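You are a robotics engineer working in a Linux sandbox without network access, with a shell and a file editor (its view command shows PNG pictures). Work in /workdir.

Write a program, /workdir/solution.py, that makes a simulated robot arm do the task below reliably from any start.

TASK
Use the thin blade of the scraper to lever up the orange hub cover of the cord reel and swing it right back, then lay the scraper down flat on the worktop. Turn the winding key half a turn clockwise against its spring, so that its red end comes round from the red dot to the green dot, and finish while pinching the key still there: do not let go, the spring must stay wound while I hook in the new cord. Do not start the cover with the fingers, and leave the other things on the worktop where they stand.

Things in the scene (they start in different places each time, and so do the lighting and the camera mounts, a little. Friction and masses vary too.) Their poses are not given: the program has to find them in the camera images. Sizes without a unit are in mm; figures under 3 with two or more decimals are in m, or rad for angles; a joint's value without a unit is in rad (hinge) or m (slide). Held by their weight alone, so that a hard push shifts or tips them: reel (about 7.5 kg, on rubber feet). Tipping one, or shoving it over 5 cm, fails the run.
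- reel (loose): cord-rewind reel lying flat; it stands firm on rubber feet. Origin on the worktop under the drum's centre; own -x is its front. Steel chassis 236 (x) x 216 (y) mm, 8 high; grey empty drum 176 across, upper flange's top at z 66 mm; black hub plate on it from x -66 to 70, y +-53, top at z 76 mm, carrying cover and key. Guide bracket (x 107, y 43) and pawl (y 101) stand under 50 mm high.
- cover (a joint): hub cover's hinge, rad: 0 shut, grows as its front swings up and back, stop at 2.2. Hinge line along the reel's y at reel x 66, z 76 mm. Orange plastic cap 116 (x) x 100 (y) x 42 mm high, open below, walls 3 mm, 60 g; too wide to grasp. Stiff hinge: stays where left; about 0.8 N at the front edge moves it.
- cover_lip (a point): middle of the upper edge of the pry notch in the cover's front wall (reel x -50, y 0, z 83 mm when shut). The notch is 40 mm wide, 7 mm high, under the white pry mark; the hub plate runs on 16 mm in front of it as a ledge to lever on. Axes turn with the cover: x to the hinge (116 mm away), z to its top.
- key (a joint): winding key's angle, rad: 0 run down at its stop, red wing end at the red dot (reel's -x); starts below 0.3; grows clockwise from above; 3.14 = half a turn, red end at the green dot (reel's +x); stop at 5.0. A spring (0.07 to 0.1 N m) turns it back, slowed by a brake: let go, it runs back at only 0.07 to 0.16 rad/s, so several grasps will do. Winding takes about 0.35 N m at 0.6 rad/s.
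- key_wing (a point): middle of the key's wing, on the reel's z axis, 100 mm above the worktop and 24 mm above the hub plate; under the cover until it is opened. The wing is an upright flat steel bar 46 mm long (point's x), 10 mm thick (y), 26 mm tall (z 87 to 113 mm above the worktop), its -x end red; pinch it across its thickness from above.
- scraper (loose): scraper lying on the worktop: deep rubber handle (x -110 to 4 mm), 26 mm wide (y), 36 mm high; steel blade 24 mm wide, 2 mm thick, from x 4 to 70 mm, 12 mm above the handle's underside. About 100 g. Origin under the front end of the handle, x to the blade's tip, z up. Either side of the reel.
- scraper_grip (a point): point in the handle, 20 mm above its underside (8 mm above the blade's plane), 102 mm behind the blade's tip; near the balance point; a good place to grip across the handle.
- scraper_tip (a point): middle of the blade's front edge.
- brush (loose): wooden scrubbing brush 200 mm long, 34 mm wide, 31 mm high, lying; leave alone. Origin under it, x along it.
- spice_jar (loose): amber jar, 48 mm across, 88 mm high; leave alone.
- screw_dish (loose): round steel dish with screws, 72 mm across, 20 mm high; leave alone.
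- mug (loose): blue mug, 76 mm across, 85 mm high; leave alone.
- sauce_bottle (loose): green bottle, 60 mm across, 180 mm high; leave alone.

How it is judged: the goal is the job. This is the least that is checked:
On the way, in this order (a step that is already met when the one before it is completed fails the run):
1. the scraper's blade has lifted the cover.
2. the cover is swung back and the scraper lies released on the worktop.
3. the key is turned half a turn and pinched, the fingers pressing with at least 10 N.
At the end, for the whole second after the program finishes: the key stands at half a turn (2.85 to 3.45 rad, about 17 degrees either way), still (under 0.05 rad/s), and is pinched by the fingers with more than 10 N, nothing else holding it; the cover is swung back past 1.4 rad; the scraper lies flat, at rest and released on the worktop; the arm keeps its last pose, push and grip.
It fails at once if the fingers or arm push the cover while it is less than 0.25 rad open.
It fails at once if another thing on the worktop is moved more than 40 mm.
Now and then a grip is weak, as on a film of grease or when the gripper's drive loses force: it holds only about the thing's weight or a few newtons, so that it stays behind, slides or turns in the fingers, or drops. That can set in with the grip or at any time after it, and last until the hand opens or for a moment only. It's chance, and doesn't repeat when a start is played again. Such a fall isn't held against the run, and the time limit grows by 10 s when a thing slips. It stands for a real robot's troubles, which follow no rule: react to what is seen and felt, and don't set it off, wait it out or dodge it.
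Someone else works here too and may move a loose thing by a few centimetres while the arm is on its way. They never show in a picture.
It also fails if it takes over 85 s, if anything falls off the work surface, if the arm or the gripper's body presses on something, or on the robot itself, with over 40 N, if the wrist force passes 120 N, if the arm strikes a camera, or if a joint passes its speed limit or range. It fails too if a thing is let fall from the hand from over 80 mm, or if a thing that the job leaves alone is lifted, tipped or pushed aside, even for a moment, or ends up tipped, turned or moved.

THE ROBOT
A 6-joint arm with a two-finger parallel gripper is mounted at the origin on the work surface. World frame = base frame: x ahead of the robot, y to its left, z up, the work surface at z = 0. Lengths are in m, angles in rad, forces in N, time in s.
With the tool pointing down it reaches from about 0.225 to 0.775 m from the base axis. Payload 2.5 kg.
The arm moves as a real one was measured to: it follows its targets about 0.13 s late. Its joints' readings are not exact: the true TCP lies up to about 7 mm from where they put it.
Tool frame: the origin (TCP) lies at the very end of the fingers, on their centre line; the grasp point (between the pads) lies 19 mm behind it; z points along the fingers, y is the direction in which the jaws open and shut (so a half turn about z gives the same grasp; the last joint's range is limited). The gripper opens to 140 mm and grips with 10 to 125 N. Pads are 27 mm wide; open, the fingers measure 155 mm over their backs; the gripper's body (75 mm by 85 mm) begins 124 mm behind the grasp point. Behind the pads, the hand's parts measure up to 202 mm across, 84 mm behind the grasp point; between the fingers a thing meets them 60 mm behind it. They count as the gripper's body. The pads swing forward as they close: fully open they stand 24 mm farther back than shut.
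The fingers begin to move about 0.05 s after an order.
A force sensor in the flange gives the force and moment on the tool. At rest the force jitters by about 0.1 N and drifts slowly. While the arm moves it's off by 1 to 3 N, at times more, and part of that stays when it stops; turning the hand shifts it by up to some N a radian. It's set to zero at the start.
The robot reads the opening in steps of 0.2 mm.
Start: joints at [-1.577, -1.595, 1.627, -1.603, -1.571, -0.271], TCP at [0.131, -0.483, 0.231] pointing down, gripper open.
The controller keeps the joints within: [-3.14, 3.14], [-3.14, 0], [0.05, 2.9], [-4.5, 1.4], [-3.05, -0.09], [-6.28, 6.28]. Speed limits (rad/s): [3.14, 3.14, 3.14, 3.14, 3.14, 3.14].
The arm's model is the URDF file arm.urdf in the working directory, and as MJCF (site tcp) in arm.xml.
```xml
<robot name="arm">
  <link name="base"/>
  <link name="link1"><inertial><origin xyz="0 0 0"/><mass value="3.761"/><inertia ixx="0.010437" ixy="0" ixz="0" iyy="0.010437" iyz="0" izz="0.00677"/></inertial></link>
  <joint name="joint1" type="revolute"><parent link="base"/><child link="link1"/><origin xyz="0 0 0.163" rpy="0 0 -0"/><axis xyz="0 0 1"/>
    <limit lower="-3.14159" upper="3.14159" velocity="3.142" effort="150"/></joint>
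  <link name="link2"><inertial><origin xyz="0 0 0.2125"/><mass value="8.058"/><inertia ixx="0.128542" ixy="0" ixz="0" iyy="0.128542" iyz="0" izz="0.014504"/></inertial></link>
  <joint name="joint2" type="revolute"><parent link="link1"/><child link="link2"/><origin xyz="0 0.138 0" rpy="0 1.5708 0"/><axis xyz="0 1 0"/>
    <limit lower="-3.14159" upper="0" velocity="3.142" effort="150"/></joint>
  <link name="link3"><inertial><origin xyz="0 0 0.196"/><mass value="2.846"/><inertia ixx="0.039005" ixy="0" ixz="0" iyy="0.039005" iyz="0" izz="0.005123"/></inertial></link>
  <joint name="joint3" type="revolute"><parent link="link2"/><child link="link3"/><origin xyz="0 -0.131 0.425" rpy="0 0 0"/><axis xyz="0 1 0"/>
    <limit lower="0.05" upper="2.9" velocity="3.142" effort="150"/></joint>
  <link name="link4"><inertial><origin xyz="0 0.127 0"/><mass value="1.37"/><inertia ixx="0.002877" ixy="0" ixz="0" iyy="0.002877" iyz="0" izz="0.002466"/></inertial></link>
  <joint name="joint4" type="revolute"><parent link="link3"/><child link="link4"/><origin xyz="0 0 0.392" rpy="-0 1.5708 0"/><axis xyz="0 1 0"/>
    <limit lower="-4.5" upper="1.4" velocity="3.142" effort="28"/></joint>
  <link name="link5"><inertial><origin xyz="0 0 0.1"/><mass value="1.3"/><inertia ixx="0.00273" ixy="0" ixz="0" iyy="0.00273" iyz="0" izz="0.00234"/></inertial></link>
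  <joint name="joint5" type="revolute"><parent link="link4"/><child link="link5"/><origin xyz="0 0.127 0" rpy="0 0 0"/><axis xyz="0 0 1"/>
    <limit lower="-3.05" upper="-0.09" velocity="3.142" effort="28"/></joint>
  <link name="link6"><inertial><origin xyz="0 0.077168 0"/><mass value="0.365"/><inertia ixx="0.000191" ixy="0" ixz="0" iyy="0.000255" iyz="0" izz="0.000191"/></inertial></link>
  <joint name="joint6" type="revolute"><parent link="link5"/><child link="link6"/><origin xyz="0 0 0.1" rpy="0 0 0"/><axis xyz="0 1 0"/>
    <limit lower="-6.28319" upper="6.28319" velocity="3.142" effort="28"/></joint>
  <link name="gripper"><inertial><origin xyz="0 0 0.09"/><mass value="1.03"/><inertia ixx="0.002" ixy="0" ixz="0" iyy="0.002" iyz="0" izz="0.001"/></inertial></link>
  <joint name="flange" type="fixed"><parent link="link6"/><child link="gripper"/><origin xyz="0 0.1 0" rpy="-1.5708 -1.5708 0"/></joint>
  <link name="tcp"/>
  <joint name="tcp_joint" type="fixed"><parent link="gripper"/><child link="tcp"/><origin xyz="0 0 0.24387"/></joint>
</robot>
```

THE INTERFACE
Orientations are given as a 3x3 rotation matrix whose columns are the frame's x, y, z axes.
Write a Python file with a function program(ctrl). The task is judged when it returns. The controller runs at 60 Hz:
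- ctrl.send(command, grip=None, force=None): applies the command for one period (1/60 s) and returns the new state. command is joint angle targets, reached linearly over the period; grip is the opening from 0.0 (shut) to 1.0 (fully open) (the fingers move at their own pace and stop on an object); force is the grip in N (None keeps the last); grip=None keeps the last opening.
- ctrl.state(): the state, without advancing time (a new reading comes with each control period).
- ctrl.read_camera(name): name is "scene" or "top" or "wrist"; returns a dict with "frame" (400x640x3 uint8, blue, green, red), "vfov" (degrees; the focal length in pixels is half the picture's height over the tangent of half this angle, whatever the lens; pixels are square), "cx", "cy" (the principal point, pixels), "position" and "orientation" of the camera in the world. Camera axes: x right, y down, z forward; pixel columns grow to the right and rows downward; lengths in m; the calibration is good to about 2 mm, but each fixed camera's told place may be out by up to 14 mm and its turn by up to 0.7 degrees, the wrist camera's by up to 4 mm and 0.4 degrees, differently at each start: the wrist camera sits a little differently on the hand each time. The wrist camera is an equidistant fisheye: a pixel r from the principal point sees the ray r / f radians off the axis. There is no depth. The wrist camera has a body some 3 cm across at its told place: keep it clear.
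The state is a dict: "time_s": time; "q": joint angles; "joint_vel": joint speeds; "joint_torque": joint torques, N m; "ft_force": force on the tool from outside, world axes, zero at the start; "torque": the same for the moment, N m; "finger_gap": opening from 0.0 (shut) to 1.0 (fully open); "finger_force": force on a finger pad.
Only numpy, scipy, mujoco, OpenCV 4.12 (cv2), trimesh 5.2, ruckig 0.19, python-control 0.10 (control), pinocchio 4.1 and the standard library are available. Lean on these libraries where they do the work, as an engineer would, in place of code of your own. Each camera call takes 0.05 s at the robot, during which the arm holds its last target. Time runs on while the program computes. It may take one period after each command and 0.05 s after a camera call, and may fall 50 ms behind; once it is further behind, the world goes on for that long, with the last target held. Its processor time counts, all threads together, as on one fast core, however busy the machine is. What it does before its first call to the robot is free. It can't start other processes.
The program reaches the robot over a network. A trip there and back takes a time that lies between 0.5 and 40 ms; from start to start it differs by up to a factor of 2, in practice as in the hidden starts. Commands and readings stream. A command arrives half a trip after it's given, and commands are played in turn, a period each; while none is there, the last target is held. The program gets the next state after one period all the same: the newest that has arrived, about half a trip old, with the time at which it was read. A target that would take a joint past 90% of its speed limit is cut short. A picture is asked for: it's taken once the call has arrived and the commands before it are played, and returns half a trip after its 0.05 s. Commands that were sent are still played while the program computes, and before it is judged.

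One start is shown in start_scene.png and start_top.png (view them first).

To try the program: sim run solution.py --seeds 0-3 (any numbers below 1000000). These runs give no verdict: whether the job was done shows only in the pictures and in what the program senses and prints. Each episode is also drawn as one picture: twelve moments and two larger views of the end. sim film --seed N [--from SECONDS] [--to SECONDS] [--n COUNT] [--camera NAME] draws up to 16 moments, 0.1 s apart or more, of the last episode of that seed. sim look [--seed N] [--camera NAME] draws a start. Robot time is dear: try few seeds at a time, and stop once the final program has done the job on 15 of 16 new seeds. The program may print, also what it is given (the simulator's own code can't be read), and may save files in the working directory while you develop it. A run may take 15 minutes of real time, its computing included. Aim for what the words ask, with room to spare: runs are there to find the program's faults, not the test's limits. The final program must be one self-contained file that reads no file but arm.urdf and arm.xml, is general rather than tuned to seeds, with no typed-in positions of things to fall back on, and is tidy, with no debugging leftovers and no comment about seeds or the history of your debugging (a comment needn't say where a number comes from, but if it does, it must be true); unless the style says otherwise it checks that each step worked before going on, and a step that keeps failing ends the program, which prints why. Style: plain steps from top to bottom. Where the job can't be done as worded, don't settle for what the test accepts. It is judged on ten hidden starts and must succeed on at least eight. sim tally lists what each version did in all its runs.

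View /workdir/start_scene.png

View /workdir/start_top.png

```bash
cd /workdir; ls -la; cat arm.xml; sim --help; sim run --help; sim look --help; sim film --help; nproc
```

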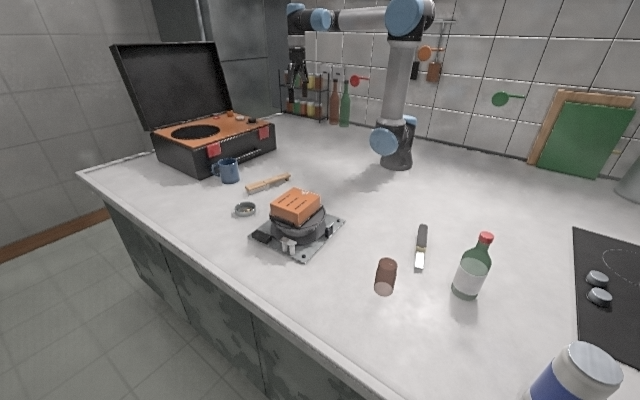

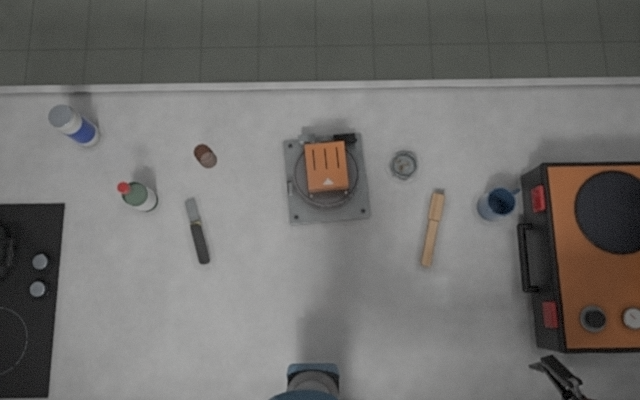

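```text
total 648
drwxr-xr-x  3 agent agent   4096 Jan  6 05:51 .
drwxr-xr-x 23 root  root    4096 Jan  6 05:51 ..
-rw-r--r--  1 agent agent   2854 Jan  1  1970 arm.urdf
-rw-r--r--  1 agent agent   1910 Jan  1  1970 arm.xml
drwxr-xr-x  2 agent agent   4096 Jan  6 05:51 pics
-rw-r--r--  1 agent agent 330135 Jan  1  1970 start_scene.png
-rw-r--r--  1 agent agent 308155 Jan  1  1970 start_top.png
<mujoco model="arm">
  <compiler angle="radian" eulerseq="XYZ"/>
  <worldbody>
    <body name="link1" pos="0 0 0.163" euler="0 0 -0">
      <joint name="joint1" axis="0 0 1" range="-3.14159 3.14159" armature="2.92"/>
      <inertial pos="0 0 0" mass="3.761" fullinertia="0.010437 0.010437 0.00677 0 0 0"/>
      <body name="link2" pos="0 0.138 0" euler="0 1.5708 0">
        <joint name="joint2" axis="0 1 0" range="-3.14159 0" armature="2.93"/>
        <inertial pos="0 0 0.2125" mass="8.058" fullinertia="0.128542 0.128542 0.014504 0 0 0"/>
        <body name="link3" pos="0 -0.131 0.425" euler="0 0 0">
          <joint name="joint3" axis="0 1 0" range="0.05 2.9" armature="2.59"/>
          <inertial pos="0 0 0.196" mass="2.846" fullinertia="0.039005 0.039005 0.005123 0 0 0"/>
          <body name="link4" pos="0 0 0.392" euler="-0 1.5708 0">
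            <joint name="joint4" axis="0 1 0" range="-4.5 1.4" armature="0.304"/>
            <inertial pos="0 0.127 0" mass="1.37" fullinertia="0.002877 0.002877 0.002466 0 0 0"/>
            <body name="link5" pos="0 0.127 0" euler="0 0 0">
              <joint name="joint5" axis="0 0 1" range="-3.05 -0.09" armature="0.299"/>
              <inertial pos="0 0 0.1" mass="1.3" fullinertia="0.00273 0.00273 0.00234 0 0 0"/>
              <body name="link6" pos="0 0 0.1" euler="0 0 0">
                <joint name="joint6" axis="0 1 0" range="-6.28319 6.28319" armature="0.292"/>
                <inertial pos="0 0.077168 0" mass="0.365" fullinertia="0.000191 0.000255 0.000191 0 0 0"/>
                <body name="gripper" pos="0 0.1 0" euler="-1.5708 -1.5708 0">
                  <inertial pos="0 0 0.090" mass="1.03" diaginertia="0.002 0.002 0.001"/>
                  <site name="tcp" pos="0 0 0.24387"/>
                </body>
              </body>
            </body>
          </body>
        </body>
      </body>
    </body>
  </worldbody>
</mujoco>usage: sim [-h] {run,look,film,tally} ...

positional arguments:
  {run,look,film,tally}

options:
  -h, --help            show this help message and exit
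usage: sim run [-h] [--seeds SEEDS] [--film] program

positional arguments:
  program

options:
  -h, --help     show this help message and exit
  --seeds SEEDS
  --film
usage: sim look [-h] [--seed SEED] [--camera CAMERA]

options:
  -h, --help       show this help message and exit
  --seed SEED
  --camera CAMERA
usage: sim film [-h] [--seed SEED] [--from START] [--to STOP] [--n N]
                [--camera CAMERA]

options:
  -h, --help       show this help message and exit
  --seed SEED
  --from START
  --to STOP
  --n N
  --camera CAMERA
4
```

```bash
cd /workdir; for s in 1 2 3 4 5 6 7 8 9; do sim look --seed $s --camera top; done; sim look --seed 1 --camera wrist; ls pics; sim tally
```

```bash
cd /workdir; mkdir -p data; cat > probe.py <<'E'
import numpy as np, cv2, pickle
def program(ctrl):
    s=ctrl.state(); print(s)
    for n in ("scene","top","wrist"):
        c=ctrl.read_camera(n); print(n,{k:v for k,v in c.items() if k!='frame'})
        pickle.dump(c,open(f"data/p0_{n}.pkl","wb"))
    print(ctrl.state())
E
sim run probe.py --seeds 0; ls data pics
```

```text
picture: /workdir/pics/look_1.png
picture: /workdir/pics/look_2.png
picture: /workdir/pics/look_3.png
picture: /workdir/pics/look_4.png
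picture: /workdir/pics/look_5.png
picture: /workdir/pics/look_6.png
picture: /workdir/pics/look_7.png
picture: /workdir/pics/look_8.png
picture: /workdir/pics/look_9.png
picture: /workdir/pics/look_10.png
look_1.png
look_10.png
look_2.png
look_3.png
look_4.png
look_5.png
look_6.png
look_7.png
look_8.png
look_9.png
no runs yet
```

```text
seed 0: ran (1.51 s)
  peaks (forces smoothed over 0.04 s; joint_speed as a share of its limit): {'wrist_N': 0.03, 'joint_speed': 0.0}
  printed:
    {'time_s': 0.0, 'q': array([-1.577304, -1.5945  ,  1.627212, -1.6035  , -1.5708  , -0.271308]), 'joint_vel': array([ 0.00179773, -0.00108123, -0.00346852, -0.00091151, -0.00235817,
            0.00036902]), 'joint_torque': array([ 4.71525548e-02, -2.26553084e+01, -2.36738921e+01, -2.68449376e+00,
           -4.39793120e-03,  2.33146101e-02]), 'ft_force': array([0., 0., 0.]), 'torque': array([-3.60222632e-05, -5.06844752e-04,  3.06595662e-04]), 'finger_force': 0.0, 'finger_gap': 1.0004785714285713}
    scene {'vfov': 71.27228190843277, 'cx': 321.3626134571276, 'cy': 202.83539917603662, 'position': array([1.19587218, 0.39049969, 0.54940224]), 'orientation': array([[-0.56906324,  0.43714602, -0.69646995],
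           [ 0.82217694,  0.31675756, -0.47295848],
           [ 0.0138602 , -0.84176482, -0.53966646]])}
    top {'vfov': 43.2973382948487, 'cx': 319.7475445760692, 'cy': 195.90861819813716, 'position': array([ 0.32918916, -0.01486687,  1.35595185]), 'orientation': array([[ 1.50603505e-02, -9.76796686e-01,  2.13638524e-01],
           [-9.99882107e-01, -1.53520865e-02,  2.93522501e-04],
           [ 2.99308530e-03, -2.13617758e-01, -9.76912737e-01]])}
    wrist {'vfov': 65.70646984690485, 'cx': 322.772907248796, 'cy': 201.05683007892392, 'position': array([ 0.14083676, -0.56762808,  0.45582583]), 'orientation': array([[-9.65000421e-01, -2.54153840e-01, -6.46530173e-02],
           [-2.62247334e-01,  9.34531485e-01,  2.40576890e-01],
           [-7.23260244e-04,  2.49111881e-01, -9.68474443e-01]])}
    {'time_s': 0.2, 'q': array([-1.577304, -1.5945  ,  1.6272  , -1.6035  , -1.5708  , -0.271296]), 'joint_vel': array([-0.00045421, -0.00093785, -0.00061208, -0.00203114,  0.00117384,
            0.00099873]), 'joint_torque': array([  0.07025774, -22.73892156, -23.64513693,  -2.64785835,
             0.10078964,   0.06601157]), 'ft_force': array([-0.22033761, -0.07438762, -0.22357949]), 'torque': array([ 0.00190328, -0.00274905,  0.00187277]), 'finger_force': 0.0, 'finger_gap': 1.0004785714285713}
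1 run
data:
p0_scene.pkl
p0_top.pkl
p0_wrist.pkl

pics:
look_1.png
look_10.png
look_2.png
look_3.png
look_4.png
look_5.png
look_6.png
look_7.png
look_8.png
look_9.png
```

```bash
cd /workdir; python3 -c "
import cv2,numpy as np
im=[cv2.imread(f'pics/look_{i}.png') for i in range(1,11)]
print([i.shape for i in im])
im=[cv2.resize(i,(640,400)) for i in im]
cv2.imwrite('m.png',np.vstack([np.hstack(im[i:i+3]) for i in (0,3,6)]))
"
```

View /workdir/m.png

View /workdir/pics/look_10.png

```text
[(400, 640, 3), (400, 640, 3), (400, 640, 3), (400, 640, 3), (400, 640, 3), (400, 640, 3), (400, 640, 3), (400, 640, 3), (400, 640, 3), (400, 640, 3)]
```

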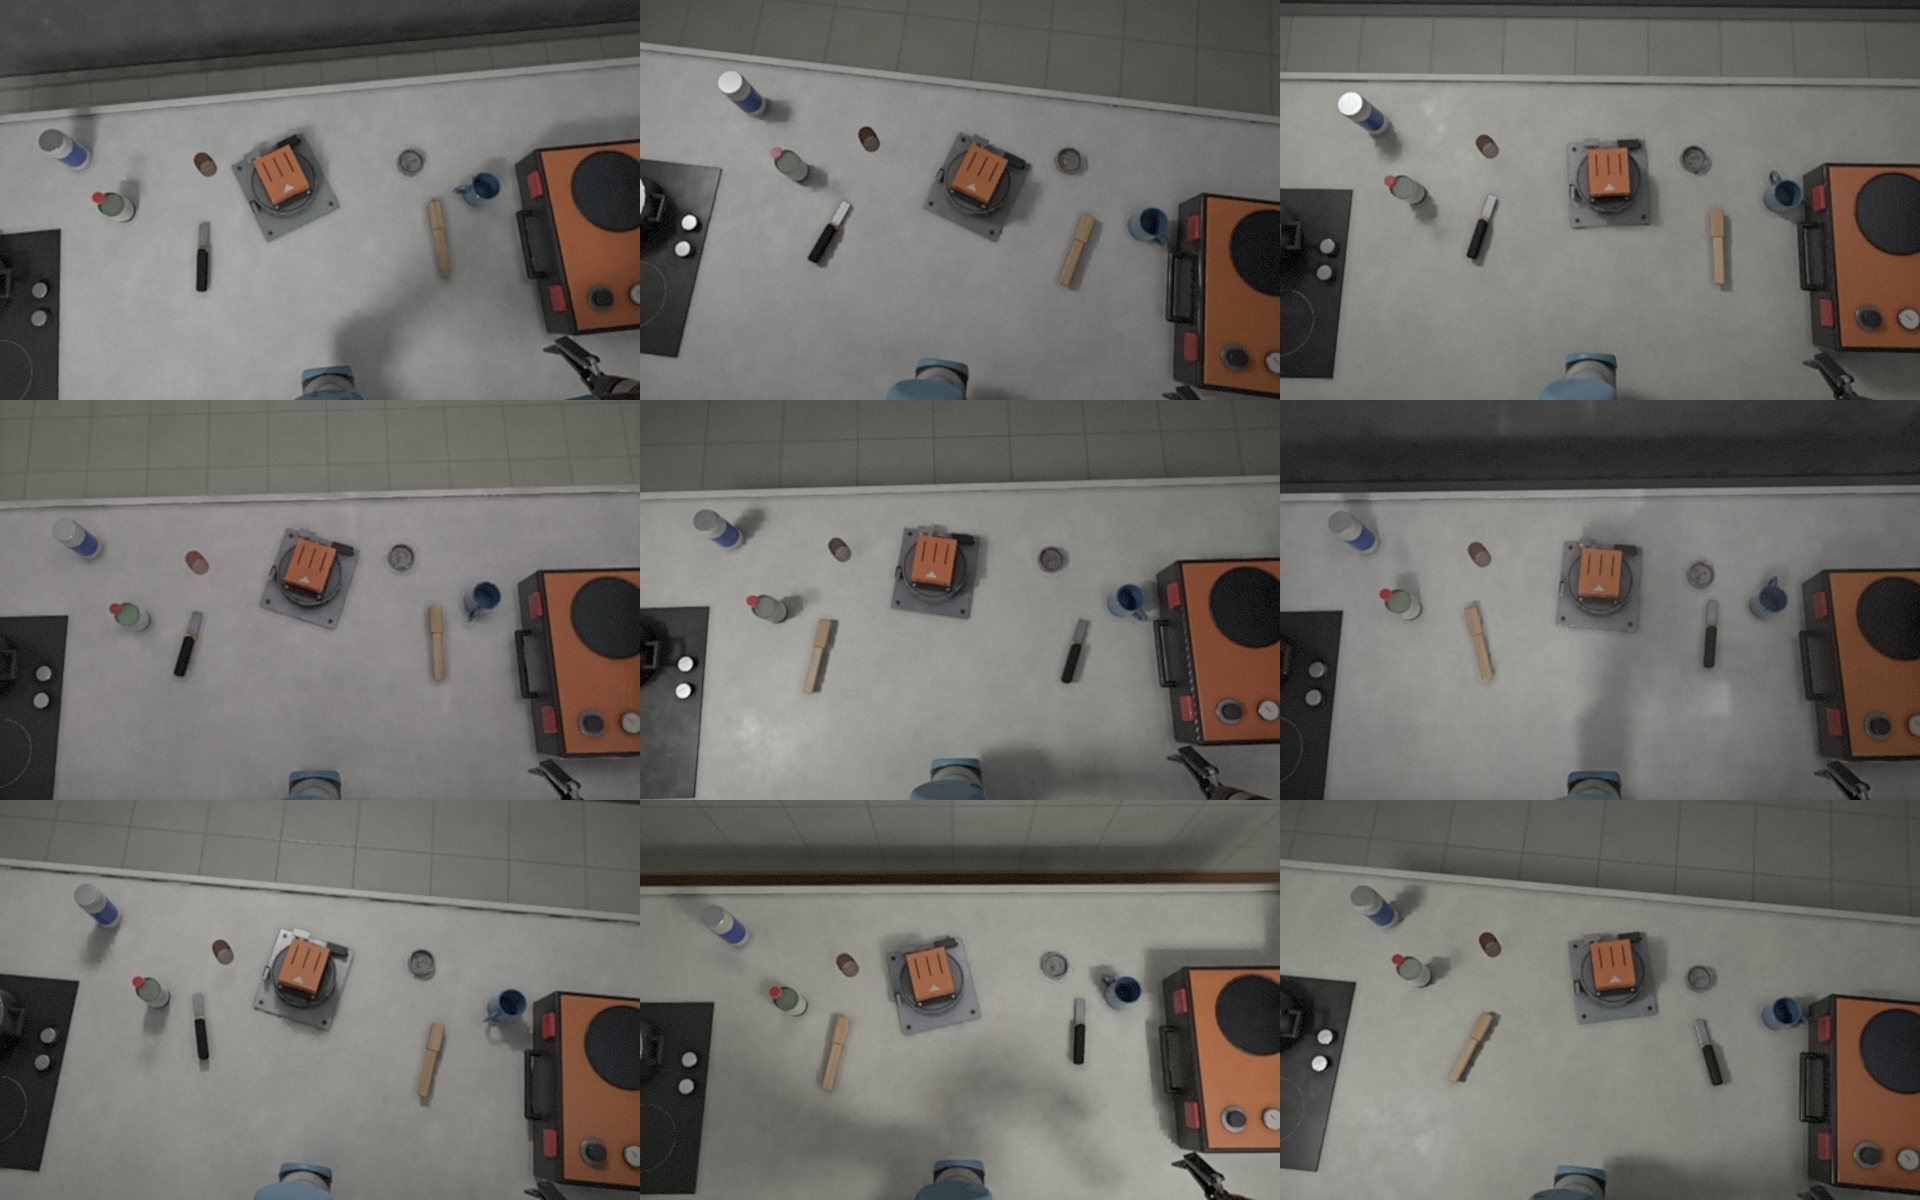

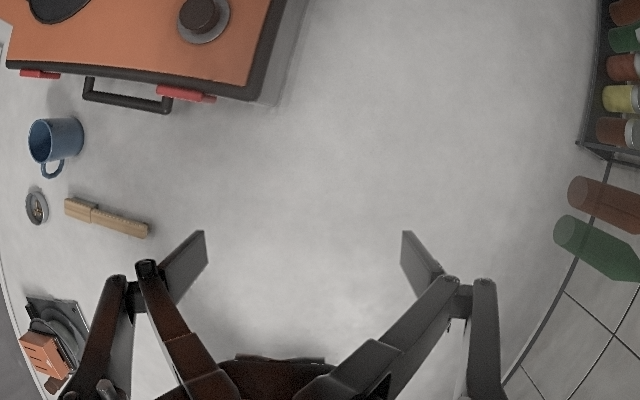

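```bash
cd /workdir; cat > base.py <<'E'
import cv2
import mujoco
import numpy as np
from ruckig import InputParameter, Ruckig, Trajectory
from scipy.optimize import least_squares
from scipy.spatial.transform import Rotation

cv2.setNumThreads(1)
DT = 1 / 60
MODEL = mujoco.MjModel.from_xml_path("arm.xml")
DATA = mujoco.MjData(MODEL)

def pose(xyz=(0, 0, 0), yaw=0.0, pitch=0.0):
    T = np.eye(4)
    T[:3, :3] = Rotation.from_euler("ZY", [yaw, pitch]).as_matrix()
    T[:3, 3] = xyz
    return T
def apply(T, p):
    return np.asarray(p) @ T[:3, :3].T + T[:3, 3]
def fk(q):
    DATA.qpos[:] = q
    mujoco.mj_kinematics(MODEL, DATA)
    T = np.eye(4)
    T[:3, :3] = DATA.site_xmat[0].reshape(3, 3)
    T[:3, 3] = DATA.site_xpos[0]
    return T
class View:
    def __init__(self, c, fisheye):
        self.image = c["frame"]; self.fisheye = fisheye
        self.f = self.image.shape[0] / 2 / np.tan(np.radians(c["vfov"]) / 2)
        self.centre = np.array([c["cx"], c["cy"]])
        self.T = np.eye(4); self.T[:3,:3]=c["orientation"]; self.T[:3,3]=c["position"]
    def project(self, p):
        c = (np.asarray(p) - self.T[:3,3]) @ self.T[:3,:3]
        if not self.fisheye:
            return self.centre + self.f * c[..., :2] / c[..., 2:]
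        r = np.linalg.norm(c[..., :2], axis=-1, keepdims=True) + 1e-12
        return self.centre + self.f * np.arctan2(r, c[..., 2:]) * c[..., :2] / r
    def plan(self, T, xs, ys):
        g = np.stack([*np.meshgrid(xs, ys, indexing="ij"), np.zeros((len(xs), len(ys)))], -1)
        uv = self.project(apply(T, g)).astype(np.float32)
        return cv2.remap(self.image, uv, None, cv2.INTER_LINEAR)
E
python3 -c "
from base import *
import pickle
np.set_printoptions(precision=4,suppress=True)
T=fk([-1.577304, -1.5945  ,  1.6272  , -1.6035  , -1.5708  , -0.271296]);print(T)
v=View(pickle.load(open('data/p0_wrist.pkl','rb')),True);print(np.linalg.inv(T)@v.T)
v=View(pickle.load(open('data/p0_top.pkl','rb')),False)
im=v.plan(pose((0,0,.036)),np.arange(.85,.15,-.002),np.arange(.6,-.6,-.002))
cv2.imwrite('m.png',cv2.resize(im,None,fx=2.5,fy=2.5,interpolation=cv2.INTER_CUBIC))
"
```

View /workdir/m.png

```text
[[ 0.2617 -0.9651 -0.      0.1309]
 [-0.9651 -0.2617  0.     -0.4826]
 [-0.      0.     -1.      0.2312]
 [ 0.      0.      0.      1.    ]]
[[ 0.0006 -0.9685 -0.2491  0.0847]
 [ 1.      0.0007 -0.0006  0.0126]
 [ 0.0007 -0.2491  0.9685 -0.2246]
 [ 0.      0.      0.      1.    ]]
```

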